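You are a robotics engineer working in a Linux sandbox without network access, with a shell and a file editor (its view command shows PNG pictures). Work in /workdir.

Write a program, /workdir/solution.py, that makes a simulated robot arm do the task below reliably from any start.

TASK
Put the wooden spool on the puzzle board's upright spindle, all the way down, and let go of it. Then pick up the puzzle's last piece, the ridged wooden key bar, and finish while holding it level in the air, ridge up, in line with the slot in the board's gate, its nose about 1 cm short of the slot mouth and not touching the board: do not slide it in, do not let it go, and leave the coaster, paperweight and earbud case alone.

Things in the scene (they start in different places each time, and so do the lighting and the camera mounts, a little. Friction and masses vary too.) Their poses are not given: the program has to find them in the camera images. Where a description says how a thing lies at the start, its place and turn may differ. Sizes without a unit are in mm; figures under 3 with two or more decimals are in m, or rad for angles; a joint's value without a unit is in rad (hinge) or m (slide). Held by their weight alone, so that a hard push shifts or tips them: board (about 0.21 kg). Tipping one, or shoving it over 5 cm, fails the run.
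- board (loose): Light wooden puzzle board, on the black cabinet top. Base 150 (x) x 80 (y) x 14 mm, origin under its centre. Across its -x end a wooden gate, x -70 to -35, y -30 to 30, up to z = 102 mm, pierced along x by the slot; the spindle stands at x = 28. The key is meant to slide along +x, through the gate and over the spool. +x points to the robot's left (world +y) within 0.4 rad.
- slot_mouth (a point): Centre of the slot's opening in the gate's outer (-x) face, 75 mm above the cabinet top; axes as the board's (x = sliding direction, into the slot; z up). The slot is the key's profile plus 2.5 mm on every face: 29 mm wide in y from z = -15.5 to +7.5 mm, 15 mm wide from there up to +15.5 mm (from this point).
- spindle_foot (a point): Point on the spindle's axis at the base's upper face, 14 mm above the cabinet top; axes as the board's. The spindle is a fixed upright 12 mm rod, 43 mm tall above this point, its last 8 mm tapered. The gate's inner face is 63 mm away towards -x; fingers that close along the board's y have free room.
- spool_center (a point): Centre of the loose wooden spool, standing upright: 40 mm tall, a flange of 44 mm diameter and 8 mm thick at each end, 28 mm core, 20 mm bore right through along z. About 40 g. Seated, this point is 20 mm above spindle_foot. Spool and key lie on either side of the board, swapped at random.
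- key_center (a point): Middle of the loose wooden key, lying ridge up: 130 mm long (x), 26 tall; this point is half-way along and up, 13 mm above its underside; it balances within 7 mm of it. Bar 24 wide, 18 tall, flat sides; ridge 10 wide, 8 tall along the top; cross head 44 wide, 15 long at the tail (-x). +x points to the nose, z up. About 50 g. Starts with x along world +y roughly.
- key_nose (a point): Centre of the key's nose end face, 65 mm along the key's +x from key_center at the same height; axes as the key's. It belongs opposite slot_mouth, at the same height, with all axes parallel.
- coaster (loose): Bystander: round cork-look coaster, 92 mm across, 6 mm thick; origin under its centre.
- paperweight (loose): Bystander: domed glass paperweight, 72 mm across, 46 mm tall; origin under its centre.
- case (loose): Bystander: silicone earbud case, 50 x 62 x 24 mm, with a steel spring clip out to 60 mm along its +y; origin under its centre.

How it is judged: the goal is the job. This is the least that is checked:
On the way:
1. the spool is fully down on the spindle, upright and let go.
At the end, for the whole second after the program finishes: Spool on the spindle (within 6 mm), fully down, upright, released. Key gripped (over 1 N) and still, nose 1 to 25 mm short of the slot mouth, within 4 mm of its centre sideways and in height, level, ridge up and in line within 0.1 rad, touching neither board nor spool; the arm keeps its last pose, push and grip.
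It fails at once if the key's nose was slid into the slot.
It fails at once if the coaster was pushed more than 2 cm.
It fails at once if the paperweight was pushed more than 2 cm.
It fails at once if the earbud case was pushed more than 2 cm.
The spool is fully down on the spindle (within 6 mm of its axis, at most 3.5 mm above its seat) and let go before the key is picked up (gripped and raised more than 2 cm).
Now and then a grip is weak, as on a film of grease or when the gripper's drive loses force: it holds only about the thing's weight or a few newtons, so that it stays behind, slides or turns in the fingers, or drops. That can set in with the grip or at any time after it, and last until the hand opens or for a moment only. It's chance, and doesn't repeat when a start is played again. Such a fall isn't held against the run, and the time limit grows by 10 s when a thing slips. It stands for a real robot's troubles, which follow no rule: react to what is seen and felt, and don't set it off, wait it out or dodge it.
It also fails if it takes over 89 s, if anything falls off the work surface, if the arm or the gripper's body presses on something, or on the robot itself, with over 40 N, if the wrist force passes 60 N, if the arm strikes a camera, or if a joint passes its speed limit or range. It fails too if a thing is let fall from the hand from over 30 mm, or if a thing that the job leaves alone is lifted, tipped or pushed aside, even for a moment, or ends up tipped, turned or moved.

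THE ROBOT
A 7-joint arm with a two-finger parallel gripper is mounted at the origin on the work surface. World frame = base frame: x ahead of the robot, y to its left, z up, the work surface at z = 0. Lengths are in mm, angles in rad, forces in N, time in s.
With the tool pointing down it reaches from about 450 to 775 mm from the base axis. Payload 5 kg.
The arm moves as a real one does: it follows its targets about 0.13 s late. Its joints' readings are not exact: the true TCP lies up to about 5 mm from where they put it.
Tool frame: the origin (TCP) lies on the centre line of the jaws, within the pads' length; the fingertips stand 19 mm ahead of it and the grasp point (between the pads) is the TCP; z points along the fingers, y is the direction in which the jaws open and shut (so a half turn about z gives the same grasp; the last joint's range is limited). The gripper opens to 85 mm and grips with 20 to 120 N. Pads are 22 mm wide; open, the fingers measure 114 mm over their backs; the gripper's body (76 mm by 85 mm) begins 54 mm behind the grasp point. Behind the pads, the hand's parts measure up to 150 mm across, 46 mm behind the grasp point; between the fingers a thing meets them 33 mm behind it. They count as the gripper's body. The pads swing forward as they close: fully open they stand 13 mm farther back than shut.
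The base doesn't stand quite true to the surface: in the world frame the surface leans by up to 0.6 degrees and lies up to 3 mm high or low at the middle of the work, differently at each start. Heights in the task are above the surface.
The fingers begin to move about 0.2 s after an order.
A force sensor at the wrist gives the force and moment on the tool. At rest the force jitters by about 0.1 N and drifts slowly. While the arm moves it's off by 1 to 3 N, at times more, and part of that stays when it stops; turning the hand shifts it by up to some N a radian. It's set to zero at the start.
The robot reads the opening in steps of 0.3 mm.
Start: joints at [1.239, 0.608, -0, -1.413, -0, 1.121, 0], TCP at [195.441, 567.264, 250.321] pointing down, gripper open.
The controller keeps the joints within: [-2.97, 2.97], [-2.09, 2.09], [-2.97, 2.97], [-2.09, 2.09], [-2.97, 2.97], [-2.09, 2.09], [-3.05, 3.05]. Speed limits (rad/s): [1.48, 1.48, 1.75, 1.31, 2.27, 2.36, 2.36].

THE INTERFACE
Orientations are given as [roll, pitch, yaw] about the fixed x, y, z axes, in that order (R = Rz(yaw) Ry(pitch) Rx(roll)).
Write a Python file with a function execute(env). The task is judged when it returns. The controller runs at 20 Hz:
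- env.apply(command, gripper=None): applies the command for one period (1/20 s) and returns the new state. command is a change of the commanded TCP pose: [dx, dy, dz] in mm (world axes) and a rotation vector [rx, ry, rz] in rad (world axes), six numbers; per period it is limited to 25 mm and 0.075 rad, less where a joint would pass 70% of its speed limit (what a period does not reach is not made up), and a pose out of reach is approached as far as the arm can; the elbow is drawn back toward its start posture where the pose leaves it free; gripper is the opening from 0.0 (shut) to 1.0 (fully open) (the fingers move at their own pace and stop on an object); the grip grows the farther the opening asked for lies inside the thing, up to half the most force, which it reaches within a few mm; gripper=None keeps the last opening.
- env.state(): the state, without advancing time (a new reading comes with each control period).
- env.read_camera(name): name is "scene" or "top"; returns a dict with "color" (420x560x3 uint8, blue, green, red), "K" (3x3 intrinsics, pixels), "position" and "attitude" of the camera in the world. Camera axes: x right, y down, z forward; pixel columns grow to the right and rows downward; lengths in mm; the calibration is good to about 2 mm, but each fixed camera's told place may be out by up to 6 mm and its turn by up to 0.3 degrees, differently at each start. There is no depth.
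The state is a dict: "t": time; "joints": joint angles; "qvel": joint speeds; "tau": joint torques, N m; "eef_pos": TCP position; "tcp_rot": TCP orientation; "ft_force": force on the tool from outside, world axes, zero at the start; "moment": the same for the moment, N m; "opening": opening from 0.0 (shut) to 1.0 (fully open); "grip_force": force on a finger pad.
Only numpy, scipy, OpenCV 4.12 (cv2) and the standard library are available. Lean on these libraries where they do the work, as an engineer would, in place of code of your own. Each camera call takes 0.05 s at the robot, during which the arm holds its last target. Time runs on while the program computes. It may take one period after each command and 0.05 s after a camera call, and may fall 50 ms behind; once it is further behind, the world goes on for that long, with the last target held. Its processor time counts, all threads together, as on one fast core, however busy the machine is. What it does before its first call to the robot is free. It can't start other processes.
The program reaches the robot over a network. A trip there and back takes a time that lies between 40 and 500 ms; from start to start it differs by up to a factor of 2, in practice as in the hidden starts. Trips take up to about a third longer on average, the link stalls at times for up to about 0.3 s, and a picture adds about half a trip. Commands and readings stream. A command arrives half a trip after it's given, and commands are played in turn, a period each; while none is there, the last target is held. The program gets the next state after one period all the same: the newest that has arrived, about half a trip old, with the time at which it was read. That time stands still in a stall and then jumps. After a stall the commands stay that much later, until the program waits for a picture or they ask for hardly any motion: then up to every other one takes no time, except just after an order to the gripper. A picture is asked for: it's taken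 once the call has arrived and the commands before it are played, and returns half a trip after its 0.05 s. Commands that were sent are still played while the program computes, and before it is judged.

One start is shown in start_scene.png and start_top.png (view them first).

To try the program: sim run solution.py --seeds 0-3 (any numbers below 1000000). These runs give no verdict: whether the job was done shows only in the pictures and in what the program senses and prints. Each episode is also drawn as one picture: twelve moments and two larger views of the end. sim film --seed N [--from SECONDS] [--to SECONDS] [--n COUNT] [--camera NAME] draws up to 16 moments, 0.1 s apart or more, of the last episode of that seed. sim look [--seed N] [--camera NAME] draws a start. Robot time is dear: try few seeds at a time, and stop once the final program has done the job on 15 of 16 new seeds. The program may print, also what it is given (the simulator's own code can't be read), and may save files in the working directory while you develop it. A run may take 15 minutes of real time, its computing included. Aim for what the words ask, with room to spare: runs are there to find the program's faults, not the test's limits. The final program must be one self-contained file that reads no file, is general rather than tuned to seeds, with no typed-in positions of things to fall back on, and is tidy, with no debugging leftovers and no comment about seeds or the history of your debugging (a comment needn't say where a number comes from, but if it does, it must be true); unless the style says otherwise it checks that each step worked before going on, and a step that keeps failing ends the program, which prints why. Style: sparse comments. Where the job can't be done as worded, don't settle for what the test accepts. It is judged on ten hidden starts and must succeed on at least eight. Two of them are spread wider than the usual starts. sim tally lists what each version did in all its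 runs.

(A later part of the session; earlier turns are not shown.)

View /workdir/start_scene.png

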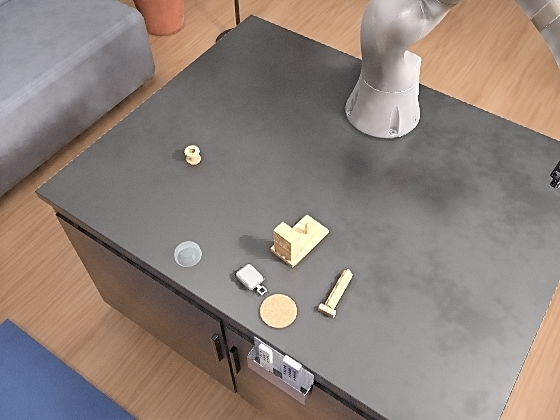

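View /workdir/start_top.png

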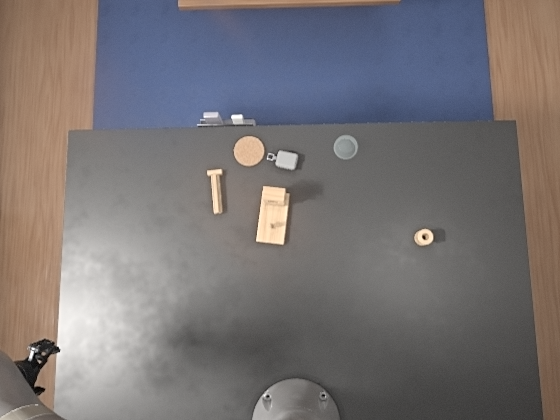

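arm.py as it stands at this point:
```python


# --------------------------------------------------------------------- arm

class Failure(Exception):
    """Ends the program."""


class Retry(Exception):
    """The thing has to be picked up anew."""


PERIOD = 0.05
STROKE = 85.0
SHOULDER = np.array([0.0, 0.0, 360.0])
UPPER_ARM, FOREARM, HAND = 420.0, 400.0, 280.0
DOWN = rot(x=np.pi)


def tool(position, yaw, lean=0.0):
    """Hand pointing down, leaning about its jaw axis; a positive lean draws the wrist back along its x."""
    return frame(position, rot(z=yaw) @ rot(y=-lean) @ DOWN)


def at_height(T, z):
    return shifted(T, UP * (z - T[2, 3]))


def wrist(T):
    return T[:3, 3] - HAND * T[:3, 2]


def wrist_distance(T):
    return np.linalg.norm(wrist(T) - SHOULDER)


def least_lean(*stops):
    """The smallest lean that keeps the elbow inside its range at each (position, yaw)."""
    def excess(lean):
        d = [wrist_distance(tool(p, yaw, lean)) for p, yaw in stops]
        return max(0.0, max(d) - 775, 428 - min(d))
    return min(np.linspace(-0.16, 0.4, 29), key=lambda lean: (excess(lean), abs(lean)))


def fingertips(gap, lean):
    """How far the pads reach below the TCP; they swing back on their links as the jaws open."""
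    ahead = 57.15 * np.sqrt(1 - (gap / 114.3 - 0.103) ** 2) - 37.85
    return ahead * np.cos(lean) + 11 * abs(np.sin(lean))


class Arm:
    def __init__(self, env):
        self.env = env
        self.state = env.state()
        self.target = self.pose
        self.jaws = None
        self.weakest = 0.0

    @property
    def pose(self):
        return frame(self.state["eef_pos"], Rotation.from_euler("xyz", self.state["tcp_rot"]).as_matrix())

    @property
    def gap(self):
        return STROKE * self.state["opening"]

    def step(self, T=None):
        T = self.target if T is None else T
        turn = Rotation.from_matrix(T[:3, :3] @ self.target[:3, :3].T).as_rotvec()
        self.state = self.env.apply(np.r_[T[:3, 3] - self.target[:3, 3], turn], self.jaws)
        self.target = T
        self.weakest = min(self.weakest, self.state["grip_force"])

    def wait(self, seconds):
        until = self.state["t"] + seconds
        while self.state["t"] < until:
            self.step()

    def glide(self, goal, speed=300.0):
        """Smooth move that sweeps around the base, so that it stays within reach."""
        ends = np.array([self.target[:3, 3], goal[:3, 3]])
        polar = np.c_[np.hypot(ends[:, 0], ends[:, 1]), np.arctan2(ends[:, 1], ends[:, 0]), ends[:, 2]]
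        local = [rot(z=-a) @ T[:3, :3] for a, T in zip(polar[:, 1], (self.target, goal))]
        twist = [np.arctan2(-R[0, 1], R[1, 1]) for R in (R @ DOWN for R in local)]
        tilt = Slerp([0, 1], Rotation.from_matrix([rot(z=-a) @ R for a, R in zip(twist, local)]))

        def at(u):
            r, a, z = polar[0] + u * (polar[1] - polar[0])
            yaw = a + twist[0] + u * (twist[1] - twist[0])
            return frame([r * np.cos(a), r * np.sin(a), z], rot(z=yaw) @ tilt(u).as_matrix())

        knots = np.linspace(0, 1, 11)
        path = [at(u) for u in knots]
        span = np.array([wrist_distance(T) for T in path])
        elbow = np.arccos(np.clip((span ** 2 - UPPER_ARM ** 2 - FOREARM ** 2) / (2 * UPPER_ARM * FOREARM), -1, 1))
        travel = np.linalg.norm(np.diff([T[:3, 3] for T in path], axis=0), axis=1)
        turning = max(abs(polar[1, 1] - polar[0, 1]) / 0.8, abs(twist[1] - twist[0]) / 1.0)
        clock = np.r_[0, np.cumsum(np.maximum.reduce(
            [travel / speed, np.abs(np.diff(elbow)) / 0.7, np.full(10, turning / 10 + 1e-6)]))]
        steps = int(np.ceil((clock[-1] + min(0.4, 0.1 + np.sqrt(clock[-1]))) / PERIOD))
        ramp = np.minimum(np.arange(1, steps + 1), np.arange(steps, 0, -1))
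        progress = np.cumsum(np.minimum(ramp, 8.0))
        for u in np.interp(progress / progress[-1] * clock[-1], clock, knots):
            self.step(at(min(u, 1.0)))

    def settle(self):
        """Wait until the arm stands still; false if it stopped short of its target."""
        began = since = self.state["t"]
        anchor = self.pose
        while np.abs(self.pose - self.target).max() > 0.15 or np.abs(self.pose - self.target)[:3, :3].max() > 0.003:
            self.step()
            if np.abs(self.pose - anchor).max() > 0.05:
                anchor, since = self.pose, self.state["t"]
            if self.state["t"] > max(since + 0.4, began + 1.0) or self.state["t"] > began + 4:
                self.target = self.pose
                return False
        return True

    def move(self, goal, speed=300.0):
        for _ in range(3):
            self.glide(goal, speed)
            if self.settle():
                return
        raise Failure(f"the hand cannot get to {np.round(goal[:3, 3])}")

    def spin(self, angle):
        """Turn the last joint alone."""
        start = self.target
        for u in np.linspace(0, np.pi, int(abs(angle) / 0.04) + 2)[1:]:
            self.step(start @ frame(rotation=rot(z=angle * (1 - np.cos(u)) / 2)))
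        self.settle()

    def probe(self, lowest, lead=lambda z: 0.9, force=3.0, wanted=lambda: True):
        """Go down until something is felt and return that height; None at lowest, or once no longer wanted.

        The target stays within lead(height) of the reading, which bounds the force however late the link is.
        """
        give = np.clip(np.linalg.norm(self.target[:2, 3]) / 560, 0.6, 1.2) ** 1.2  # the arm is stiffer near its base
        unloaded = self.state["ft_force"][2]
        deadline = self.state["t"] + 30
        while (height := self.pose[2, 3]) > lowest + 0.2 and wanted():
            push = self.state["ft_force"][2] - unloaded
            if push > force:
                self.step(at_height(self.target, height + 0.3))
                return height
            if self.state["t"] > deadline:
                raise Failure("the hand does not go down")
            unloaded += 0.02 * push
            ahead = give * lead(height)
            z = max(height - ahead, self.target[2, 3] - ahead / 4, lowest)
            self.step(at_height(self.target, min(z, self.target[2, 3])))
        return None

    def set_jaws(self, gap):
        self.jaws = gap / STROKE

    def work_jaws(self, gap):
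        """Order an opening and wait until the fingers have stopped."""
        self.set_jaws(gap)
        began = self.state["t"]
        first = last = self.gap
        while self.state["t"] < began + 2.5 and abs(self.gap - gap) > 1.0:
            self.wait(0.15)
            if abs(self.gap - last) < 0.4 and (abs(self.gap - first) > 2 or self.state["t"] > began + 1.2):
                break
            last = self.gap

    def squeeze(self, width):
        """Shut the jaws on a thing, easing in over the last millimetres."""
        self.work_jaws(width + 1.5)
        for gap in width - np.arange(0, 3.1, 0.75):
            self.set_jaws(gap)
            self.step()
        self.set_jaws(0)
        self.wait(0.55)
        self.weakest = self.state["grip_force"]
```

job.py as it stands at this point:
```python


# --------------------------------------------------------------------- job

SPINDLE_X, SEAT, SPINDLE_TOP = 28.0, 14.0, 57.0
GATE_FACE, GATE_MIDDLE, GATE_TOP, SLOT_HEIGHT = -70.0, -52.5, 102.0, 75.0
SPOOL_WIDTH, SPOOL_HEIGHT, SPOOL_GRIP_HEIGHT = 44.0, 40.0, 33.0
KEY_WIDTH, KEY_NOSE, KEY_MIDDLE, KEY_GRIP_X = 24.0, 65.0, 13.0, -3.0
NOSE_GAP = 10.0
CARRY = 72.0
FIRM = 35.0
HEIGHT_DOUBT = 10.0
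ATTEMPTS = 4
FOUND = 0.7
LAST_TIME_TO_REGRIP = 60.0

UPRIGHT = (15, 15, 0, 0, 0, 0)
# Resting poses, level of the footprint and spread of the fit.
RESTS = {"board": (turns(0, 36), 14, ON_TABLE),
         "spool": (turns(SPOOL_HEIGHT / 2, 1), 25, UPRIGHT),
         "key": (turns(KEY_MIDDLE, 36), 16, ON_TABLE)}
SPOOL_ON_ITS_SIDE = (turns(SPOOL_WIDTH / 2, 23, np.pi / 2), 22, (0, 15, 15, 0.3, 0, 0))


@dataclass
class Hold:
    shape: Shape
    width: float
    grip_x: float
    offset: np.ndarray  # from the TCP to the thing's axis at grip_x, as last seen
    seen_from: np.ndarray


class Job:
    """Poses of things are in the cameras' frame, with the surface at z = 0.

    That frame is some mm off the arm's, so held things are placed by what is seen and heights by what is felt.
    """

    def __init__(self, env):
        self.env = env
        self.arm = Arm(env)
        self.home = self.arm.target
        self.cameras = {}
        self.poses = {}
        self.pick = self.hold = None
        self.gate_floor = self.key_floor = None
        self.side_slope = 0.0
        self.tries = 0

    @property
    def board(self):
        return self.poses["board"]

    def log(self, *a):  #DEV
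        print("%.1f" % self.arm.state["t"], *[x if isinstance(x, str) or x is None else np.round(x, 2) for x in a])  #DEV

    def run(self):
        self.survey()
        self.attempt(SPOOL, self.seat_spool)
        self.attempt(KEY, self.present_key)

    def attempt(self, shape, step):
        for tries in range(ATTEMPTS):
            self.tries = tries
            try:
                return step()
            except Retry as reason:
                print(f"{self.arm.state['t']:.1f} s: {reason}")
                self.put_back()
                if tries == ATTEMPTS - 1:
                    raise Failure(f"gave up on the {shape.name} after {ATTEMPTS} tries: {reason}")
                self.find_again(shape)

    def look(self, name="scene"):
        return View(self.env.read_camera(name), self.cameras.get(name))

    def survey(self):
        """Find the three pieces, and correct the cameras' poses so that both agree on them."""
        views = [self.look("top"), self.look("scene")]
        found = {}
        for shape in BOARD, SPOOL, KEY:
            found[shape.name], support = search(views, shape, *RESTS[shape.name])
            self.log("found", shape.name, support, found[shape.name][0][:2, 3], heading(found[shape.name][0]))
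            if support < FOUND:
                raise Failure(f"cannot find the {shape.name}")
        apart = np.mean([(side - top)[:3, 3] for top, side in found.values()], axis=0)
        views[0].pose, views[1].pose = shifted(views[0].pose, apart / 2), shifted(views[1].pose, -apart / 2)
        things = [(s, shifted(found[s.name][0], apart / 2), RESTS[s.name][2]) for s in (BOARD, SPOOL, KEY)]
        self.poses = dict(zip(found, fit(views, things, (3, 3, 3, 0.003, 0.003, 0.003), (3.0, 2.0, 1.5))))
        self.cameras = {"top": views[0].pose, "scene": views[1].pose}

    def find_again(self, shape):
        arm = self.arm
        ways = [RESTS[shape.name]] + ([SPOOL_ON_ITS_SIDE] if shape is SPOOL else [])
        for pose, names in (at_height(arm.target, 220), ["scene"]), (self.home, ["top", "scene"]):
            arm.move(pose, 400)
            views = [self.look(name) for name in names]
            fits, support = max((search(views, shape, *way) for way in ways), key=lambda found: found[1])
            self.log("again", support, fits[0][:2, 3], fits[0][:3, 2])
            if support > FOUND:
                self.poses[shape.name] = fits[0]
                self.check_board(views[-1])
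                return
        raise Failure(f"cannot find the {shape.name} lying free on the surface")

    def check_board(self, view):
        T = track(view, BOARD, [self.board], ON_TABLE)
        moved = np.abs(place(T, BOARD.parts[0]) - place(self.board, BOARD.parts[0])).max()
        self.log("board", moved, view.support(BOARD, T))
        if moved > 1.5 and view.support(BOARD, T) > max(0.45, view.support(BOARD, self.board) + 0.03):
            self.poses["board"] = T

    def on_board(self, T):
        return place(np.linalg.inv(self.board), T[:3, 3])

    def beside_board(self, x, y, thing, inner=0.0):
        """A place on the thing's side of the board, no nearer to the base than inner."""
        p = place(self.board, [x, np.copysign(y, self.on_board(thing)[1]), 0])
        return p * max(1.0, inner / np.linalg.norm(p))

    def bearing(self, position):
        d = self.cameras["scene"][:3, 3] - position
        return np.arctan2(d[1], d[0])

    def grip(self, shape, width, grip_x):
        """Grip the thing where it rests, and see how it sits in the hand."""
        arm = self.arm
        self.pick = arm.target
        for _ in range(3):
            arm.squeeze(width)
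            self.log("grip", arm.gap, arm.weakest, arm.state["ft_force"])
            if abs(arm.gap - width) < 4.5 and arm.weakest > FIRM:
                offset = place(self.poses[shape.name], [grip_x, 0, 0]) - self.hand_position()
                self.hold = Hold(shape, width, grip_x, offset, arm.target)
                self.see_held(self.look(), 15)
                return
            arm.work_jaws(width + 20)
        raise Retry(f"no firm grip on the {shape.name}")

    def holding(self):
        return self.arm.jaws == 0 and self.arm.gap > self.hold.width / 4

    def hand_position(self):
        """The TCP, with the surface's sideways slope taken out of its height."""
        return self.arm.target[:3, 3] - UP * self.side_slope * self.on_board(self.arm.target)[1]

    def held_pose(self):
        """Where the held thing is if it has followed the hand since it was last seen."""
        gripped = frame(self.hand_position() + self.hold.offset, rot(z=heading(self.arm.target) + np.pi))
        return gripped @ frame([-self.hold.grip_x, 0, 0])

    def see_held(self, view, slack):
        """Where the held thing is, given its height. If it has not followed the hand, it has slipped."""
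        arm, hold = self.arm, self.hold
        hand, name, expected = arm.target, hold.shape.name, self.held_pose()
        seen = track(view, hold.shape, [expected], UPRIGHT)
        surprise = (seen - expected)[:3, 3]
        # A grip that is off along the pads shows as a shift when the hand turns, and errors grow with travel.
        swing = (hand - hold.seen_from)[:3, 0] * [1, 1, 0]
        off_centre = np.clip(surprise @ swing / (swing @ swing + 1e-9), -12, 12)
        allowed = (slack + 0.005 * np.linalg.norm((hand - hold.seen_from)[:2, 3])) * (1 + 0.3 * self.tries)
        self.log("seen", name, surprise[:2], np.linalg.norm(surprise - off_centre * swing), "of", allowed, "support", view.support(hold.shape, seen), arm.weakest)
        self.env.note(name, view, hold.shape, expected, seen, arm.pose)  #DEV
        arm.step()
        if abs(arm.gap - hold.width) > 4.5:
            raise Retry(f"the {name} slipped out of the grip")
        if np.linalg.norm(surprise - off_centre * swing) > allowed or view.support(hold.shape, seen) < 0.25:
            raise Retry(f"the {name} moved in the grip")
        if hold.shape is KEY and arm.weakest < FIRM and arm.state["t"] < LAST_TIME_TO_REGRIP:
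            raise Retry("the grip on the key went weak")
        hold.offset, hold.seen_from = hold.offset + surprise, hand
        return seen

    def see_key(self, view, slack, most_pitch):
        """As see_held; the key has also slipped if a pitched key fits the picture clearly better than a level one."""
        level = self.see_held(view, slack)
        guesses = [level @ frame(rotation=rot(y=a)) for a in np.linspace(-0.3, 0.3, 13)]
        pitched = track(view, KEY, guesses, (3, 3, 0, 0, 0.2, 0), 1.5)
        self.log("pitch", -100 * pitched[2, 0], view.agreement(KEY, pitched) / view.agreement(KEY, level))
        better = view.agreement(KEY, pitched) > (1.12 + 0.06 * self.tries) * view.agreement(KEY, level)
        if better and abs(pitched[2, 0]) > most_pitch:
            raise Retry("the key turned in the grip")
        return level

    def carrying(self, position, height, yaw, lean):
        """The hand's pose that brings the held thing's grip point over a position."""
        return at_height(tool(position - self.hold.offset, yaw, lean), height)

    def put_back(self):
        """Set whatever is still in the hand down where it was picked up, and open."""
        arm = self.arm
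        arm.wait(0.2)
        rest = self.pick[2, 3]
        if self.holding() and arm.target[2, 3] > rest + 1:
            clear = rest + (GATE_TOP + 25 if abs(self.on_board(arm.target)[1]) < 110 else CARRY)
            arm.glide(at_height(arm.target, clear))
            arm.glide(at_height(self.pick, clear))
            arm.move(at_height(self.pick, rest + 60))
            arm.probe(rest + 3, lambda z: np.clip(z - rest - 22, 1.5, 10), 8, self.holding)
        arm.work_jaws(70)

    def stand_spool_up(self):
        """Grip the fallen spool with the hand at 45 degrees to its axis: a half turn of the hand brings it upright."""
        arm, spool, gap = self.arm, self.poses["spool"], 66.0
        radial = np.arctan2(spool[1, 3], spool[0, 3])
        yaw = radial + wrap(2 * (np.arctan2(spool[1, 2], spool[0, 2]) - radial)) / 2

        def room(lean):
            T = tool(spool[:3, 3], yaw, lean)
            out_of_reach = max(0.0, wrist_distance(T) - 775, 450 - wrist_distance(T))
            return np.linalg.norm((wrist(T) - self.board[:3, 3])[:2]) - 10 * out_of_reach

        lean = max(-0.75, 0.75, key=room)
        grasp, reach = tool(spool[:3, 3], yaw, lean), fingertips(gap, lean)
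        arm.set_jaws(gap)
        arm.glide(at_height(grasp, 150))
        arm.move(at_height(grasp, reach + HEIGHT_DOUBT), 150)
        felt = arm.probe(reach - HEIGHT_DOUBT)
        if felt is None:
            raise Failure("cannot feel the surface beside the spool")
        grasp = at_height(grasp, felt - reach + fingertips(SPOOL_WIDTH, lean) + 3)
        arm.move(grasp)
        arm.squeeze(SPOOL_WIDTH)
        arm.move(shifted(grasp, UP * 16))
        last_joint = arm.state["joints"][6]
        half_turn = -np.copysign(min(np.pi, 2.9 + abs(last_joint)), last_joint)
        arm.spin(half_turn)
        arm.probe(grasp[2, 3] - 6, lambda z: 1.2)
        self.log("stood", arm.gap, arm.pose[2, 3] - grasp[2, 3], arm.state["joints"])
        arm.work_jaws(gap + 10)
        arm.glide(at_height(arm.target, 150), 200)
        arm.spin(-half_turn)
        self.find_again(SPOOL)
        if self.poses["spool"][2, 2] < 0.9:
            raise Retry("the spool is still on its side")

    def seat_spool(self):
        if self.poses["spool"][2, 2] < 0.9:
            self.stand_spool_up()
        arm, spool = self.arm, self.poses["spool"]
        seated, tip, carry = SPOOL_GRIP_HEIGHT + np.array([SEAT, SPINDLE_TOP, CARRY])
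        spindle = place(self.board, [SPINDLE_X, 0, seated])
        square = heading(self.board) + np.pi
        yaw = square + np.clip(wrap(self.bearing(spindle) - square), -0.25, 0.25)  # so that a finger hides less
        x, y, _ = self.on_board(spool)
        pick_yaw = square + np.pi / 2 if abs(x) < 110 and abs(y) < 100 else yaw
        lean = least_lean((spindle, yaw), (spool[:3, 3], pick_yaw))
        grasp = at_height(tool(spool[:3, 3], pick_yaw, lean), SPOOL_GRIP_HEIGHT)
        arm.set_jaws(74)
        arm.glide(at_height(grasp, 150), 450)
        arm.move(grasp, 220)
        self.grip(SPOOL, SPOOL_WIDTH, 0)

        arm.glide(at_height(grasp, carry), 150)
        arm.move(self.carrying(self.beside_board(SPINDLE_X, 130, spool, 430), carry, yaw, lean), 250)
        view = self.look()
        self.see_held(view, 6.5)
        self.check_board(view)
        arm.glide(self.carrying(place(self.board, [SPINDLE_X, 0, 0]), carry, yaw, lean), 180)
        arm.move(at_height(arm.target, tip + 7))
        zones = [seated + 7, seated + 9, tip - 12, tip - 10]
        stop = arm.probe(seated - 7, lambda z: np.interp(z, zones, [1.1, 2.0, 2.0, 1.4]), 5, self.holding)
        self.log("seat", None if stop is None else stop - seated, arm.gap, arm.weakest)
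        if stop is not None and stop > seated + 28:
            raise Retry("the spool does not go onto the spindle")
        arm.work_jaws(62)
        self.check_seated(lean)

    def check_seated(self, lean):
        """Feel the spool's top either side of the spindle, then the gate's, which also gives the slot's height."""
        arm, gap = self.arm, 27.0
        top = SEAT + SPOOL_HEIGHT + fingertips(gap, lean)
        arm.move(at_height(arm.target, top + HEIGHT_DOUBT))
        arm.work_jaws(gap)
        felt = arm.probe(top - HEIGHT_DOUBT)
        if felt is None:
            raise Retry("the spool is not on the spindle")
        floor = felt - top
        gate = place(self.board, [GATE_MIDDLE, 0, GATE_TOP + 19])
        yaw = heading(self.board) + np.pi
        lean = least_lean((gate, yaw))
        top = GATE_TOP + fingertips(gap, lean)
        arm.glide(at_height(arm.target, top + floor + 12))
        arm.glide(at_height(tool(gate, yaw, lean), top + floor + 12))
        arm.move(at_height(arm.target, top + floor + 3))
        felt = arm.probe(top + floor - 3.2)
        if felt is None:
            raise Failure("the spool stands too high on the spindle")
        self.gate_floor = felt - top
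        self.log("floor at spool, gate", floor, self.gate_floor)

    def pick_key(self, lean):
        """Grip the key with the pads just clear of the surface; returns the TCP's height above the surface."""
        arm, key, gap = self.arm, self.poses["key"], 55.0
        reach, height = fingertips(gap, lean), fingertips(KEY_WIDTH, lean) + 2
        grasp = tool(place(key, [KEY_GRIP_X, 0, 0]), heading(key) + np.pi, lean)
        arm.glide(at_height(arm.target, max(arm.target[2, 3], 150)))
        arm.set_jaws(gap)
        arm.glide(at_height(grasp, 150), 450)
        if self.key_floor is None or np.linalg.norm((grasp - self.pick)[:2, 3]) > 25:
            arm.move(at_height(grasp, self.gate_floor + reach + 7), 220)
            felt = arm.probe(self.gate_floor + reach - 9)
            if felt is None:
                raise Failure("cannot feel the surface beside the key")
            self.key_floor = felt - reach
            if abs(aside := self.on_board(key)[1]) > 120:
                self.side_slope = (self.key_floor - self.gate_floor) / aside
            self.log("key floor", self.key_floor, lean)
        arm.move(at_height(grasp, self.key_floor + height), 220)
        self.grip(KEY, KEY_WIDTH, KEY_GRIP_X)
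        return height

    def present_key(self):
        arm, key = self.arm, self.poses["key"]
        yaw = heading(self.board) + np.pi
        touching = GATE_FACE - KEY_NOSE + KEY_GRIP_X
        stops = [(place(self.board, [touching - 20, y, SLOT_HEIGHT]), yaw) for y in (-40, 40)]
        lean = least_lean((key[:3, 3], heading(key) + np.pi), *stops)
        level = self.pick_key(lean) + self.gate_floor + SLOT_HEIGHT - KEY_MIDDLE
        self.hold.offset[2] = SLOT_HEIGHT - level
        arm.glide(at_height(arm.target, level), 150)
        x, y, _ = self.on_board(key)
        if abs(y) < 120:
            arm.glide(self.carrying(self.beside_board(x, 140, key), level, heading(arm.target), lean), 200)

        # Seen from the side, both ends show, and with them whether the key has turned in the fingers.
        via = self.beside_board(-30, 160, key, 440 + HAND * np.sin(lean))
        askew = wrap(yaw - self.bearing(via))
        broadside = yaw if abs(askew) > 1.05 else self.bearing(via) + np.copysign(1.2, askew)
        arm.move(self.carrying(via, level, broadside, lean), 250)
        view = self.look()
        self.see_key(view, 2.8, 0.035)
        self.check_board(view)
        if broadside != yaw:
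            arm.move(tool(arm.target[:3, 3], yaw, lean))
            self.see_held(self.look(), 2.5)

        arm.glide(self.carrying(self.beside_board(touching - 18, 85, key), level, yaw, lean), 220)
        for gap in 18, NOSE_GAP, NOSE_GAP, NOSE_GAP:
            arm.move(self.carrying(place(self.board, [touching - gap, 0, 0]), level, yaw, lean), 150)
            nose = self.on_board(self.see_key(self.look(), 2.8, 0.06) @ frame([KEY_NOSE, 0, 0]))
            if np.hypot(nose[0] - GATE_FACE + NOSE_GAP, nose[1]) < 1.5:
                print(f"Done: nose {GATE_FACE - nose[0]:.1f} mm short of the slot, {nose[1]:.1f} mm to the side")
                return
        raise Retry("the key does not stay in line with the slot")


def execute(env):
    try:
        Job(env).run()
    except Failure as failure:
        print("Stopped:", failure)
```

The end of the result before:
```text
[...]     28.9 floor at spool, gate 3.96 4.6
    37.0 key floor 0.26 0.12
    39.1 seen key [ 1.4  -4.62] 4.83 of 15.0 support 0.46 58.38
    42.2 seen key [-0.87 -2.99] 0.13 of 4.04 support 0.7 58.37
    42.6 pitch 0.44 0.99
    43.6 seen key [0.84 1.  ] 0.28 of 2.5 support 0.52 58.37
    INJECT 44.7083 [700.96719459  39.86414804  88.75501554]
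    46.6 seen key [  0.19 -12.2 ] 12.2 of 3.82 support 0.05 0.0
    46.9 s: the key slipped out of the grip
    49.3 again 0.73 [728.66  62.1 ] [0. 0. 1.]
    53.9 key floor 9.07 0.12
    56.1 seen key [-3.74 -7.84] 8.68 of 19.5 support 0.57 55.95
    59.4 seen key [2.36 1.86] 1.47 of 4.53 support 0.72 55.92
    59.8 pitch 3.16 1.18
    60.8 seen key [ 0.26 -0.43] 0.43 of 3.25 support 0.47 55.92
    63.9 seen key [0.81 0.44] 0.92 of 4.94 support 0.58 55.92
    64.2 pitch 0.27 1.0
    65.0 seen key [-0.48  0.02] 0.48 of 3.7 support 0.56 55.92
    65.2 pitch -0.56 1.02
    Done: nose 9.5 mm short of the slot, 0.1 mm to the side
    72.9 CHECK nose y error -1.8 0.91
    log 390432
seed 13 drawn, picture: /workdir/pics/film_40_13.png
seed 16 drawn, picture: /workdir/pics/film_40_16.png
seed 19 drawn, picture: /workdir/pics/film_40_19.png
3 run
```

```bash
cd /workdir; python3 - <<'E'
def sub(s,a,b):
    assert s.count(a)==1,(s.count(a),a)
    return s.replace(a,b)
s=open('arm.py').read()
s=sub(s,'''        self.wait(0.55)
''','''        until = self.state["t"] + 1.0
        while self.state["grip_force"] < FIRM and self.state["t"] < until:
            self.step()
        self.wait(0.3)
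''')
s=sub(s,"STROKE = 85.0\n","STROKE = 85.0\nFIRM = 35.0\n")
s=sub(s,"since + 0.4","since + 0.6")
s=sub(s,'''        while np.abs(self.pose - self.target).max() > 0.15 or np.abs(self.pose - self.target)[:3, :3].max() > 0.003:''','''        while (miss := np.abs(self.pose - self.target)).max() > 0.15 or miss[:3, :3].max() > 0.003:''')
open('arm.py','w').write(s)
s=open('job.py').read()
s=sub(s,"FIRM = 35.0\n","")
s=sub(s,'''        self.log("seen", name, surprise[:2], np.linalg.norm(surprise - off_centre * swing)''','''        self.log("seen", name, surprise[:2], np.linalg.norm(surprise - off_centre * swing)''')
s=sub(s,"        arm.step()\n        if abs(arm.gap - hold.width)","        arm.step()  # for a fresh reading\n        if abs(arm.gap - hold.width)")
s=sub(s,'''    def check_board(self, view):
''','''    def check_board(self, view):
        """Follow the board if it has been nudged."""
''')
s=sub(s,'''                print(f"Done: nose {GATE_FACE - nose[0]:.1f} mm short of the slot, {nose[1]:.1f} mm to the side")''','''                print(f"Done: nose {GATE_FACE - nose[0]:.1f} mm short of the slot and {abs(nose[1]):.1f} mm aside, "
                      f"grip {arm.state['grip_force']:.0f} N")''')
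open('job.py','w').write(s)
E
cat > build.sh <<'E'
{ echo '"""Seat the spool on the spindle, then hold the key in line with the slot. Units: mm, rad, N, s."""'; cat vis.py arm.py job.py | grep -v -E '#DEV|self\.log\(' | cat -s | python3 -c "
import sys,re
s=sys.stdin.read()
print(re.sub(r'\n\n(?=def |class |@dataclass|# ---)','\n\n\n',s),end='')"; } > solution.py
python3 - <<'P'
import re
s=open('solution.py').read()
s=re.sub(r'(\n    [^\n]*\n)\n(?=[A-Z_]+(, [A-Z_]+)* = |# Unions)',r'\1\n\n',s)
open('solution.py','w').write(s)
P
E
sh build.sh; cat solution.py; awk 'length>120' solution.py; python3 -m pyflakes solution.py
```

```text
"""Seat the spool on the spindle, then hold the key in line with the slot. Units: mm, rad, N, s."""
import itertools
from collections import namedtuple
from dataclasses import dataclass

import cv2
import numpy as np
from scipy.ndimage import map_coordinates
from scipy.optimize import least_squares
from scipy.spatial.distance import cdist
from scipy.spatial.transform import Rotation, Slerp

cv2.setNumThreads(1)

UP = np.array([0.0, 0.0, 1.0])


# ---------------------------------------------------------------- geometry


def rot(x=0.0, y=0.0, z=0.0):
    return Rotation.from_rotvec([x, y, z]).as_matrix()


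def frame(position=(0, 0, 0), rotation=np.eye(3)):
    T = np.eye(4)
    T[:3, :3], T[:3, 3] = rotation, position
    return T


def place(T, points):
    return np.asarray(points, float) @ T[:3, :3].T + T[:3, 3]


def shifted(T, d):
    return frame(T[:3, 3] + d, T[:3, :3])


def nudged(T, d):
    """T shifted by d[:3] and turned by d[3:], both in its own axes."""
    return T @ frame(d[:3], cv2.Rodrigues(np.asarray(d[3:], float))[0])


def wrap(angle):
    return (angle + np.pi) % (2 * np.pi) - np.pi


def heading(T):
    return np.arctan2(T[1, 0], T[0, 0])


def box(xs, ys, zs, bevel=0.0):
    corners = np.array(list(itertools.product(xs, ys, zs)), float)
    inward = bevel * np.sign(corners.mean(0) - corners)
    return np.unique(np.vstack([corners + inward * (1 - axis) for axis in np.eye(3)]), axis=0)


def drum(radius, zs, x=0.0):
    angles = np.linspace(0, 2 * np.pi, 24, endpoint=False)
    return np.array([[x + radius * np.cos(a), radius * np.sin(a), z] for a in angles for z in zs])


# Unions of convex parts. The rims of the tops show even where a shaded side fades into the surface.
Shape = namedtuple("Shape", "name parts tops")
BOARD = Shape("board",
              [box((-75, 75), (-40, 40), (0, 14), 1), box((-70, -35), (-30, 30), (10, 102), 1), drum(6, (14, 53), 28)],
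              [box((-69.5, -35.5), (-29.5, 29.5), (101.5, 101.6))])
SPOOL = Shape("spool", [drum(22, (-20, -12)), drum(14, (-12, 12)), drum(22, (12, 20))], [drum(21.5, (19.5, 19.6))])
KEY = Shape("key",
            [box((-55, 65), (-12, 12), (-13, 5), 1.5), box((-50, 65), (-5, 5), (0, 13), 1.5),
             box((-65, -50), (-22, 22), (-13, 5), 1.5)],
            [box((-49.5, 64.5), (-4.5, 4.5), (12.4, 12.5)), box((-64.5, -50.5), (-21.5, 21.5), (4.4, 4.5))])


# ------------------------------------------------------------------ vision


class View:
    """One picture, with the pose of its camera."""

    def __init__(self, shot, pose=None):
        self.K = np.asarray(shot["K"], float)
        told = frame(shot["position"], Rotation.from_euler("xyz", shot["attitude"]).as_matrix())
        self.pose = told if pose is None else pose
        self.color = shot["color"]
        blue, green, red = cv2.split(shot["color"].astype(np.float32))
        self.warmth = red - blue + np.clip(red - 235, 0, 20)  # highlights clip and lose their colour
        self.tone = red - 0.6 * blue
        self.wood = np.clip((self.warmth - 18) / 22, 0, 1) * (green > 0.62 * red)
        _, labels, stats, _ = cv2.connectedComponentsWithStats((self.wood > 0.5).astype(np.uint8))
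        floor = (labels > 0) & (stats[labels, cv2.CC_STAT_AREA] > 6000)
        self.wood[cv2.dilate(floor.astype(np.uint8), np.ones((5, 5), np.uint8)) > 0] = 0

    def project(self, points, pose=None):
        pose = self.pose if pose is None else pose
        p = (points - pose[:3, 3]) @ pose[:3, :3] @ self.K.T
        return p[:, :2] / p[:, 2:]

    def silhouette(self, parts, T):
        """Samples along the silhouette: model points, their pixels and outward normals."""
        hulls = []
        for part in parts:
            px = self.project(place(T, part))
            a = cv2.convexHull(px.astype(np.float32), returnPoints=False).ravel()
            a = np.append(a, a[0])
            step = np.diff(px[a], axis=0)
            length = np.linalg.norm(step, axis=1) + 1e-9
            normal = np.c_[step[:, 1], -step[:, 0]] / length[:, None]
            hulls.append((part[a], px[a], normal, np.r_[0, np.cumsum(length)]))
        points, normals = [], []
        for i, (corners, _, normal, arc) in enumerate(hulls):
            s = np.arange(0.5, arc[-1], 1.0)
            p = np.column_stack([np.interp(s, arc, c) for c in corners.T])
            n = normal[np.searchsorted(arc, s) - 1]
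            probe = self.project(place(T, p))
            free = np.ones(len(s), bool)
            for j, (_, px, sides, _) in enumerate(hulls):
                for out in (0.2, 2.0) if j != i else ():
                    free &= ((probe + out * n) @ sides.T - (px[:-1] * sides).sum(1)).max(1) > 0
            points.append(p[free])
            normals.append(n[free])
        points = np.vstack(points)
        return points, self.project(place(T, points)), np.vstack(normals)

    def outline(self, shape, T):
        """The silhouette and the rims well inside it; the last array marks the silhouette."""
        outer, rims = self.silhouette(shape.parts, T), self.silhouette(shape.tops, T)
        inner = cdist(rims[1], outer[1]).min(1) > 1.2
        points, px, normals = (np.vstack([a, b[inner]]) for a, b in zip(outer, rims))
        return points, px, normals, np.arange(len(px)) < len(outer[1])

    def contrast(self, px, normals, outer):
        """Drop in tone from the wood outwards; in front of other wood, a rise counts as well."""
        drop = sample(self.tone, px - 0.75 * normals) - sample(self.tone, px + 0.75 * normals)
        drop = np.where(outer & (sample(self.warmth, px + 3 * normals) > 45), np.abs(drop), drop)
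        return drop * (sample(self.warmth, px - 1.5 * normals) > 24)

    def edges(self, shape, T, reach):
        """Model points with an edge within reach pixels: the points, the edges, their normals and offsets."""
        points, px, normals, outer = self.outline(shape, T)
        s = np.arange(-reach - 0.25, reach + 0.26, 0.25)
        drop = self.contrast(px + s[:, None, None] * normals, normals, outer).T
        peak = (drop[:, 1:-1] >= np.maximum(drop[:, :-2], drop[:, 2:])) * np.minimum(drop[:, 1:-1], 60)
        k = (peak * np.exp(-0.5 * s[1:-1] ** 2)).argmax(1) + 1
        a, b, c = (drop[np.arange(len(k)), k + i] for i in (-1, 0, 1))
        offset = s[k] + 0.125 * np.clip((a - c) / np.minimum(a - 2 * b + c, -1e-6), -1, 1)
        good = (b >= np.maximum(a, c)) & (b > 18) & (np.minimum(a, c) > 0)
        return points[good], (px + offset[:, None] * normals)[good], normals[good], offset[good]

    def support(self, shape, T):
        """Share of the silhouette that lies on an edge."""
        _, px, normals = self.silhouette(shape.parts, T)
        near = px + np.array([-0.4, 0, 0.4])[:, None, None] * normals
        return np.mean(self.contrast(near, normals, True).max(0) > 20)

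    def agreement(self, shape, T):
        """A finer measure than support, for comparing poses that are close to each other."""
        return np.exp(-(self.edges(shape, T, 1.5)[3] / 0.5) ** 2).sum() / len(self.outline(shape, T)[0])

    def snap(self, shape, guesses, radius):
        """The guess, slid at constant height by up to radius pixels, whose outline covers the most edge."""
        steps = np.arange(-radius, radius + 0.1, 0.5)
        shifts = np.array(list(itertools.product(steps, steps)))
        scored = []
        for T in guesses:
            _, px, normals, outer = self.outline(shape, T)
            score = np.clip(self.contrast(px + shifts[:, None], normals, outer) / 60, 0, 1).mean(1)
            score -= 0.005 * np.linalg.norm(shifts, axis=1)
            scored.append((score.max(), shifts[score.argmax()], T))
        _, shift, T = max(scored, key=lambda s: s[0])
        px = self.project(T[:3, 3] + np.diag([1.0, 1.0, 0.0]))
        return shifted(T, [*np.linalg.solve((px[:2] - px[2]).T, shift), 0])


def sample(image, px):
    return map_coordinates(image, [px[..., 1], px[..., 0]], order=1, mode="nearest")


def fit(views, things, camera_spread=np.zeros(6), reaches=(2.0, 1.5)):
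    """Fit (shape, pose, spread) things to the edges; spread is each axis' prior deviation, 0 if fixed."""
    starts = [T for _, T, _ in things] + [v.pose for v in views]
    spread = np.array([s for _, _, s in things] + [camera_spread] * len(views), float)
    free = spread > 0

    def poses(x):
        d = np.zeros_like(spread)
        d[free] = x * spread[free]
        return [nudged(T, e) for T, e in zip(starts, d)]

    def residuals(x, matches):
        P = poses(x)
        r = np.concatenate([((views[j].project(place(P[i], p), P[len(things) + j]) - found) * n).sum(1)
                            for i, j, p, found, n in matches])
        return np.r_[np.sign(r) * np.sqrt(np.log1p((r / 0.5) ** 2)), x]

    x = np.zeros(free.sum())
    for reach in reaches:
        P = poses(x)
        matches = [(i, j, *view.edges(shape, P[i], reach)[:3])
                   for i, (shape, _, _) in enumerate(things) for j, view in enumerate(views)]
        x = least_squares(residuals, x, args=(matches,), method="lm", max_nfev=8 * (len(x) + 1), ftol=1e-3).x
        for view, pose in zip(views, poses(x)[len(things):]):
            view.pose = pose
    return poses(x)[:len(things)]


ON_TABLE = (15, 15, 0, 0, 0, 0.2)
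CELL = 3.0
MAP_CORNER = np.array([150.0, -700.0])
MAP_SIZE = (250, 467)


def candidates(view, shape, rests, level, count):
    """Best matches of the shape's footprint, in each resting pose, to the wood seen at a given level."""
    grid = np.indices(MAP_SIZE).reshape(2, -1).T * CELL + MAP_CORNER
    px = view.project(np.c_[grid, np.full(len(grid), level)]).astype(np.float32).reshape(*MAP_SIZE, 2)
    wood = cv2.remap(view.wood.astype(np.float32), px, None, cv2.INTER_LINEAR)
    half, found = 32, []
    for rest in rests:
        mask = np.zeros((2 * half + 1,) * 2, np.uint8)
        for part in shape.parts:
            corners = (place(rest, part)[:, 1::-1] / CELL + half) * 16
            cv2.fillConvexPoly(mask, cv2.convexHull(corners.astype(np.int32)), 1, shift=4)
        ring = cv2.dilate(mask, np.ones((9, 9), np.uint8)) - mask
        kernel = (mask / mask.sum() - ring / ring.sum()).astype(np.float32)
        score = cv2.filter2D(wood, -1, kernel, borderType=cv2.BORDER_REPLICATE)
        for _ in range(2):
            _, best, _, (col, row) = cv2.minMaxLoc(score)
            found.append((best, frame([*(MAP_CORNER + CELL * np.array([row, col])), 0]) @ rest))
            cv2.circle(score, (col, row), 12, -1, -1)
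    return [T for _, T in sorted(found, key=lambda f: -f[0])[:count]]


def turns(height, count, tipped=0.0):
    return [frame(UP * height, rot(z=a) @ rot(y=tipped)) for a in np.linspace(0, 2 * np.pi, count, endpoint=False)]


def track(view, shape, guesses, spread, radius=5.0):
    return fit([view], [(shape, view.snap(shape, guesses, radius), spread)])[0]


def search(views, shape, rests, level, spread):
    """The best fit anywhere on the surface, as each view sees it, and its support; views[0] is searched."""
    results = []
    for T in candidates(views[0], shape, rests, level, 4):
        first = track(views[0], shape, [T], spread, 3.0 if views[1:] else 8.0)
        fits = [first] + [track(v, shape, [first], spread, 7.0) for v in views[1:]]
        results.append((fits, np.mean([v.support(shape, F) for v, F in zip(views, fits)])))
    return max(results, key=lambda r: r[1])


# --------------------------------------------------------------------- arm


class Failure(Exception):
    """Ends the program."""


class Retry(Exception):
    """The thing has to be picked up anew."""


PERIOD = 0.05
STROKE = 85.0
FIRM = 35.0
SHOULDER = np.array([0.0, 0.0, 360.0])
UPPER_ARM, FOREARM, HAND = 420.0, 400.0, 280.0
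DOWN = rot(x=np.pi)


def tool(position, yaw, lean=0.0):
    """Hand pointing down, leaning about its jaw axis; a positive lean draws the wrist back along its x."""
    return frame(position, rot(z=yaw) @ rot(y=-lean) @ DOWN)


def at_height(T, z):
    return shifted(T, UP * (z - T[2, 3]))


def wrist(T):
    return T[:3, 3] - HAND * T[:3, 2]


def wrist_distance(T):
    return np.linalg.norm(wrist(T) - SHOULDER)


def least_lean(*stops):
    """The smallest lean that keeps the elbow inside its range at each (position, yaw)."""
    def excess(lean):
        d = [wrist_distance(tool(p, yaw, lean)) for p, yaw in stops]
        return max(0.0, max(d) - 775, 428 - min(d))
    return min(np.linspace(-0.16, 0.4, 29), key=lambda lean: (excess(lean), abs(lean)))


def fingertips(gap, lean):
    """How far the pads reach below the TCP; they swing back on their links as the jaws open."""
    ahead = 57.15 * np.sqrt(1 - (gap / 114.3 - 0.103) ** 2) - 37.85
    return ahead * np.cos(lean) + 11 * abs(np.sin(lean))


class Arm:
    def __init__(self, env):
        self.env = env
        self.state = env.state()
        self.target = self.pose
        self.jaws = None
        self.weakest = 0.0

    @property
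    def pose(self):
        return frame(self.state["eef_pos"], Rotation.from_euler("xyz", self.state["tcp_rot"]).as_matrix())

    @property
    def gap(self):
        return STROKE * self.state["opening"]

    def step(self, T=None):
        T = self.target if T is None else T
        turn = Rotation.from_matrix(T[:3, :3] @ self.target[:3, :3].T).as_rotvec()
        self.state = self.env.apply(np.r_[T[:3, 3] - self.target[:3, 3], turn], self.jaws)
        self.target = T
        self.weakest = min(self.weakest, self.state["grip_force"])

    def wait(self, seconds):
        until = self.state["t"] + seconds
        while self.state["t"] < until:
            self.step()

    def glide(self, goal, speed=300.0):
        """Smooth move that sweeps around the base, so that it stays within reach."""
        ends = np.array([self.target[:3, 3], goal[:3, 3]])
        polar = np.c_[np.hypot(ends[:, 0], ends[:, 1]), np.arctan2(ends[:, 1], ends[:, 0]), ends[:, 2]]
        local = [rot(z=-a) @ T[:3, :3] for a, T in zip(polar[:, 1], (self.target, goal))]
        twist = [np.arctan2(-R[0, 1], R[1, 1]) for R in (R @ DOWN for R in local)]
        tilt = Slerp([0, 1], Rotation.from_matrix([rot(z=-a) @ R for a, R in zip(twist, local)]))

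        def at(u):
            r, a, z = polar[0] + u * (polar[1] - polar[0])
            yaw = a + twist[0] + u * (twist[1] - twist[0])
            return frame([r * np.cos(a), r * np.sin(a), z], rot(z=yaw) @ tilt(u).as_matrix())

        knots = np.linspace(0, 1, 11)
        path = [at(u) for u in knots]
        span = np.array([wrist_distance(T) for T in path])
        elbow = np.arccos(np.clip((span ** 2 - UPPER_ARM ** 2 - FOREARM ** 2) / (2 * UPPER_ARM * FOREARM), -1, 1))
        travel = np.linalg.norm(np.diff([T[:3, 3] for T in path], axis=0), axis=1)
        turning = max(abs(polar[1, 1] - polar[0, 1]) / 0.8, abs(twist[1] - twist[0]) / 1.0)
        clock = np.r_[0, np.cumsum(np.maximum.reduce(
            [travel / speed, np.abs(np.diff(elbow)) / 0.7, np.full(10, turning / 10 + 1e-6)]))]
< truncated lines 351-466 >
... placed by what is seen and heights by what is felt.
    """

    def __init__(self, env):
        self.env = env
        self.arm = Arm(env)
        self.home = self.arm.target
        self.cameras = {}
        self.poses = {}
        self.pick = self.hold = None
        self.gate_floor = self.key_floor = None
        self.side_slope = 0.0
        self.tries = 0

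    @property
    def board(self):
        return self.poses["board"]

    def run(self):
        self.survey()
        self.attempt(SPOOL, self.seat_spool)
        self.attempt(KEY, self.present_key)

    def attempt(self, shape, step):
        for tries in range(ATTEMPTS):
            self.tries = tries
            try:
                return step()
            except Retry as reason:
                print(f"{self.arm.state['t']:.1f} s: {reason}")
                self.put_back()
                if tries == ATTEMPTS - 1:
                    raise Failure(f"gave up on the {shape.name} after {ATTEMPTS} tries: {reason}")
                self.find_again(shape)

    def look(self, name="scene"):
        return View(self.env.read_camera(name), self.cameras.get(name))

    def survey(self):
        """Find the three pieces, and correct the cameras' poses so that both agree on them."""
        views = [self.look("top"), self.look("scene")]
        found = {}
        for shape in BOARD, SPOOL, KEY:
            found[shape.name], support = search(views, shape, *RESTS[shape.name])
            if support < FOUND:
                raise Failure(f"cannot find the {shape.name}")
        apart = np.mean([(side - top)[:3, 3] for top, side in found.values()], axis=0)
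        views[0].pose, views[1].pose = shifted(views[0].pose, apart / 2), shifted(views[1].pose, -apart / 2)
        things = [(s, shifted(found[s.name][0], apart / 2), RESTS[s.name][2]) for s in (BOARD, SPOOL, KEY)]
        self.poses = dict(zip(found, fit(views, things, (3, 3, 3, 0.003, 0.003, 0.003), (3.0, 2.0, 1.5))))
        self.cameras = {"top": views[0].pose, "scene": views[1].pose}

    def find_again(self, shape):
        arm = self.arm
        ways = [RESTS[shape.name]] + ([SPOOL_ON_ITS_SIDE] if shape is SPOOL else [])
        for pose, names in (at_height(arm.target, 220), ["scene"]), (self.home, ["top", "scene"]):
            arm.move(pose, 400)
            views = [self.look(name) for name in names]
            fits, support = max((search(views, shape, *way) for way in ways), key=lambda found: found[1])
            if support > FOUND:
                self.poses[shape.name] = fits[0]
                self.check_board(views[-1])
                return
        raise Failure(f"cannot find the {shape.name} lying free on the surface")

    def check_board(self, view):
        """Follow the board if it has been nudged."""
        T = track(view, BOARD, [self.board], ON_TABLE)
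        moved = np.abs(place(T, BOARD.parts[0]) - place(self.board, BOARD.parts[0])).max()
        if moved > 1.5 and view.support(BOARD, T) > max(0.45, view.support(BOARD, self.board) + 0.03):
            self.poses["board"] = T

    def on_board(self, T):
        return place(np.linalg.inv(self.board), T[:3, 3])

    def beside_board(self, x, y, thing, inner=0.0):
        """A place on the thing's side of the board, no nearer to the base than inner."""
        p = place(self.board, [x, np.copysign(y, self.on_board(thing)[1]), 0])
        return p * max(1.0, inner / np.linalg.norm(p))

    def bearing(self, position):
        d = self.cameras["scene"][:3, 3] - position
        return np.arctan2(d[1], d[0])

    def grip(self, shape, width, grip_x):
        """Grip the thing where it rests, and see how it sits in the hand."""
        arm = self.arm
        self.pick = arm.target
        for _ in range(3):
            arm.squeeze(width)
            if abs(arm.gap - width) < 4.5 and arm.weakest > FIRM:
                offset = place(self.poses[shape.name], [grip_x, 0, 0]) - self.hand_position()
                self.hold = Hold(shape, width, grip_x, offset, arm.target)
                self.see_held(self.look(), 15)
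                return
            arm.work_jaws(width + 20)
        raise Retry(f"no firm grip on the {shape.name}")

    def holding(self):
        return self.arm.jaws == 0 and self.arm.gap > self.hold.width / 4

    def hand_position(self):
        """The TCP, with the surface's sideways slope taken out of its height."""
        return self.arm.target[:3, 3] - UP * self.side_slope * self.on_board(self.arm.target)[1]

    def held_pose(self):
        """Where the held thing is if it has followed the hand since it was last seen."""
        gripped = frame(self.hand_position() + self.hold.offset, rot(z=heading(self.arm.target) + np.pi))
        return gripped @ frame([-self.hold.grip_x, 0, 0])

    def see_held(self, view, slack):
        """Where the held thing is, given its height. If it has not followed the hand, it has slipped."""
        arm, hold = self.arm, self.hold
        hand, name, expected = arm.target, hold.shape.name, self.held_pose()
        seen = track(view, hold.shape, [expected], UPRIGHT)
        surprise = (seen - expected)[:3, 3]
        # A grip that is off along the pads shows as a shift when the hand turns, and errors grow with travel.
        swing = (hand - hold.seen_from)[:3, 0] * [1, 1, 0]
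        off_centre = np.clip(surprise @ swing / (swing @ swing + 1e-9), -12, 12)
        allowed = (slack + 0.005 * np.linalg.norm((hand - hold.seen_from)[:2, 3])) * (1 + 0.3 * self.tries)
        arm.step()  # for a fresh reading
        if abs(arm.gap - hold.width) > 4.5:
            raise Retry(f"the {name} slipped out of the grip")
        if np.linalg.norm(surprise - off_centre * swing) > allowed or view.support(hold.shape, seen) < 0.25:
            raise Retry(f"the {name} moved in the grip")
        if hold.shape is KEY and arm.weakest < FIRM and arm.state["t"] < LAST_TIME_TO_REGRIP:
            raise Retry("the grip on the key went weak")
        hold.offset, hold.seen_from = hold.offset + surprise, hand
        return seen

    def see_key(self, view, slack, most_pitch):
        """As see_held; the key has also slipped if a pitched key fits the picture clearly better than a level one."""
        level = self.see_held(view, slack)
        guesses = [level @ frame(rotation=rot(y=a)) for a in np.linspace(-0.3, 0.3, 13)]
        pitched = track(view, KEY, guesses, (3, 3, 0, 0, 0.2, 0), 1.5)
        better = view.agreement(KEY, pitched) > (1.12 + 0.06 * self.tries) * view.agreement(KEY, level)
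        if better and abs(pitched[2, 0]) > most_pitch:
            raise Retry("the key turned in the grip")
        return level

    def carrying(self, position, height, yaw, lean):
        """The hand's pose that brings the held thing's grip point over a position."""
        return at_height(tool(position - self.hold.offset, yaw, lean), height)

    def put_back(self):
        """Set whatever is still in the hand down where it was picked up, and open."""
        arm = self.arm
        arm.wait(0.2)
        rest = self.pick[2, 3]
        if self.holding() and arm.target[2, 3] > rest + 1:
            clear = rest + (GATE_TOP + 25 if abs(self.on_board(arm.target)[1]) < 110 else CARRY)
            arm.glide(at_height(arm.target, clear))
            arm.glide(at_height(self.pick, clear))
            arm.move(at_height(self.pick, rest + 60))
            arm.probe(rest + 3, lambda z: np.clip(z - rest - 22, 1.5, 10), 8, self.holding)
        arm.work_jaws(70)

    def stand_spool_up(self):
        """Grip the fallen spool with the hand at 45 degrees to its axis: a half turn of the hand brings it upright."""
        arm, spool, gap = self.arm, self.poses["spool"], 66.0
        radial = np.arctan2(spool[1, 3], spool[0, 3])
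        yaw = radial + wrap(2 * (np.arctan2(spool[1, 2], spool[0, 2]) - radial)) / 2

        def room(lean):
            T = tool(spool[:3, 3], yaw, lean)
            out_of_reach = max(0.0, wrist_distance(T) - 775, 450 - wrist_distance(T))
            return np.linalg.norm((wrist(T) - self.board[:3, 3])[:2]) - 10 * out_of_reach

        lean = max(-0.75, 0.75, key=room)
        grasp, reach = tool(spool[:3, 3], yaw, lean), fingertips(gap, lean)
        arm.set_jaws(gap)
        arm.glide(at_height(grasp, 150))
        arm.move(at_height(grasp, reach + HEIGHT_DOUBT), 150)
        felt = arm.probe(reach - HEIGHT_DOUBT)
        if felt is None:
            raise Failure("cannot feel the surface beside the spool")
        grasp = at_height(grasp, felt - reach + fingertips(SPOOL_WIDTH, lean) + 3)
        arm.move(grasp)
        arm.squeeze(SPOOL_WIDTH)
        arm.move(shifted(grasp, UP * 16))
        last_joint = arm.state["joints"][6]
        half_turn = -np.copysign(min(np.pi, 2.9 + abs(last_joint)), last_joint)
        arm.spin(half_turn)
        arm.probe(grasp[2, 3] - 6, lambda z: 1.2)
        arm.work_jaws(gap + 10)
        arm.glide(at_height(arm.target, 150), 200)
        arm.spin(-half_turn)
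        self.find_again(SPOOL)
        if self.poses["spool"][2, 2] < 0.9:
            raise Retry("the spool is still on its side")

    def seat_spool(self):
        if self.poses["spool"][2, 2] < 0.9:
            self.stand_spool_up()
        arm, spool = self.arm, self.poses["spool"]
        seated, tip, carry = SPOOL_GRIP_HEIGHT + np.array([SEAT, SPINDLE_TOP, CARRY])
        spindle = place(self.board, [SPINDLE_X, 0, seated])
        square = heading(self.board) + np.pi
        yaw = square + np.clip(wrap(self.bearing(spindle) - square), -0.25, 0.25)  # so that a finger hides less
        x, y, _ = self.on_board(spool)
        pick_yaw = square + np.pi / 2 if abs(x) < 110 and abs(y) < 100 else yaw
        lean = least_lean((spindle, yaw), (spool[:3, 3], pick_yaw))
        grasp = at_height(tool(spool[:3, 3], pick_yaw, lean), SPOOL_GRIP_HEIGHT)
        arm.set_jaws(74)
        arm.glide(at_height(grasp, 150), 450)
        arm.move(grasp, 220)
        self.grip(SPOOL, SPOOL_WIDTH, 0)

        arm.glide(at_height(grasp, carry), 150)
        arm.move(self.carrying(self.beside_board(SPINDLE_X, 130, spool, 430), carry, yaw, lean), 250)
        view = self.look()
        self.see_held(view, 6.5)
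        self.check_board(view)
        arm.glide(self.carrying(place(self.board, [SPINDLE_X, 0, 0]), carry, yaw, lean), 180)
        arm.move(at_height(arm.target, tip + 7))
        zones = [seated + 7, seated + 9, tip - 12, tip - 10]
        stop = arm.probe(seated - 7, lambda z: np.interp(z, zones, [1.1, 2.0, 2.0, 1.4]), 5, self.holding)
        if stop is not None and stop > seated + 28:
            raise Retry("the spool does not go onto the spindle")
        arm.work_jaws(62)
        self.check_seated(lean)

    def check_seated(self, lean):
        """Feel the spool's top either side of the spindle, then the gate's, which also gives the slot's height."""
        arm, gap = self.arm, 27.0
        top = SEAT + SPOOL_HEIGHT + fingertips(gap, lean)
        arm.move(at_height(arm.target, top + HEIGHT_DOUBT))
        arm.work_jaws(gap)
        felt = arm.probe(top - HEIGHT_DOUBT)
        if felt is None:
            raise Retry("the spool is not on the spindle")
        floor = felt - top
        gate = place(self.board, [GATE_MIDDLE, 0, GATE_TOP + 19])
        yaw = heading(self.board) + np.pi
        lean = least_lean((gate, yaw))
        top = GATE_TOP + fingertips(gap, lean)
        arm.glide(at_height(arm.target, top + floor + 12))
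        arm.glide(at_height(tool(gate, yaw, lean), top + floor + 12))
        arm.move(at_height(arm.target, top + floor + 3))
        felt = arm.probe(top + floor - 3.2)
        if felt is None:
            raise Failure("the spool stands too high on the spindle")
        self.gate_floor = felt - top

    def pick_key(self, lean):
        """Grip the key with the pads just clear of the surface; returns the TCP's height above the surface."""
        arm, key, gap = self.arm, self.poses["key"], 55.0
        reach, height = fingertips(gap, lean), fingertips(KEY_WIDTH, lean) + 2
        grasp = tool(place(key, [KEY_GRIP_X, 0, 0]), heading(key) + np.pi, lean)
        arm.glide(at_height(arm.target, max(arm.target[2, 3], 150)))
        arm.set_jaws(gap)
        arm.glide(at_height(grasp, 150), 450)
        if self.key_floor is None or np.linalg.norm((grasp - self.pick)[:2, 3]) > 25:
            arm.move(at_height(grasp, self.gate_floor + reach + 7), 220)
            felt = arm.probe(self.gate_floor + reach - 9)
            if felt is None:
                raise Failure("cannot feel the surface beside the key")
            self.key_floor = felt - reach
            if abs(aside := self.on_board(key)[1]) > 120:
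                self.side_slope = (self.key_floor - self.gate_floor) / aside
        arm.move(at_height(grasp, self.key_floor + height), 220)
        self.grip(KEY, KEY_WIDTH, KEY_GRIP_X)
        return height

    def present_key(self):
        arm, key = self.arm, self.poses["key"]
        yaw = heading(self.board) + np.pi
        touching = GATE_FACE - KEY_NOSE + KEY_GRIP_X
        stops = [(place(self.board, [touching - 20, y, SLOT_HEIGHT]), yaw) for y in (-40, 40)]
        lean = least_lean((key[:3, 3], heading(key) + np.pi), *stops)
        level = self.pick_key(lean) + self.gate_floor + SLOT_HEIGHT - KEY_MIDDLE
        self.hold.offset[2] = SLOT_HEIGHT - level
        arm.glide(at_height(arm.target, level), 150)
        x, y, _ = self.on_board(key)
        if abs(y) < 120:
            arm.glide(self.carrying(self.beside_board(x, 140, key), level, heading(arm.target), lean), 200)

        # Seen from the side, both ends show, and with them whether the key has turned in the fingers.
        via = self.beside_board(-30, 160, key, 440 + HAND * np.sin(lean))
        askew = wrap(yaw - self.bearing(via))
        broadside = yaw if abs(askew) > 1.05 else self.bearing(via) + np.copysign(1.2, askew)
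        arm.move(self.carrying(via, level, broadside, lean), 250)
        view = self.look()
        self.see_key(view, 2.8, 0.035)
        self.check_board(view)
        if broadside != yaw:
            arm.move(tool(arm.target[:3, 3], yaw, lean))
            self.see_held(self.look(), 2.5)

        arm.glide(self.carrying(self.beside_board(touching - 18, 85, key), level, yaw, lean), 220)
        for gap in 18, NOSE_GAP, NOSE_GAP, NOSE_GAP:
            arm.move(self.carrying(place(self.board, [touching - gap, 0, 0]), level, yaw, lean), 150)
            nose = self.on_board(self.see_key(self.look(), 2.8, 0.06) @ frame([KEY_NOSE, 0, 0]))
            if np.hypot(nose[0] - GATE_FACE + NOSE_GAP, nose[1]) < 1.5:
                print(f"Done: nose {GATE_FACE - nose[0]:.1f} mm short of the slot and {abs(nose[1]):.1f} mm aside, "
                      f"grip {arm.state['grip_force']:.0f} N")
                return
        raise Retry("the key does not stay in line with the slot")


def execute(env):
    try:
        Job(env).run()
    except Failure as failure:
        print("Stopped:", failure)
```

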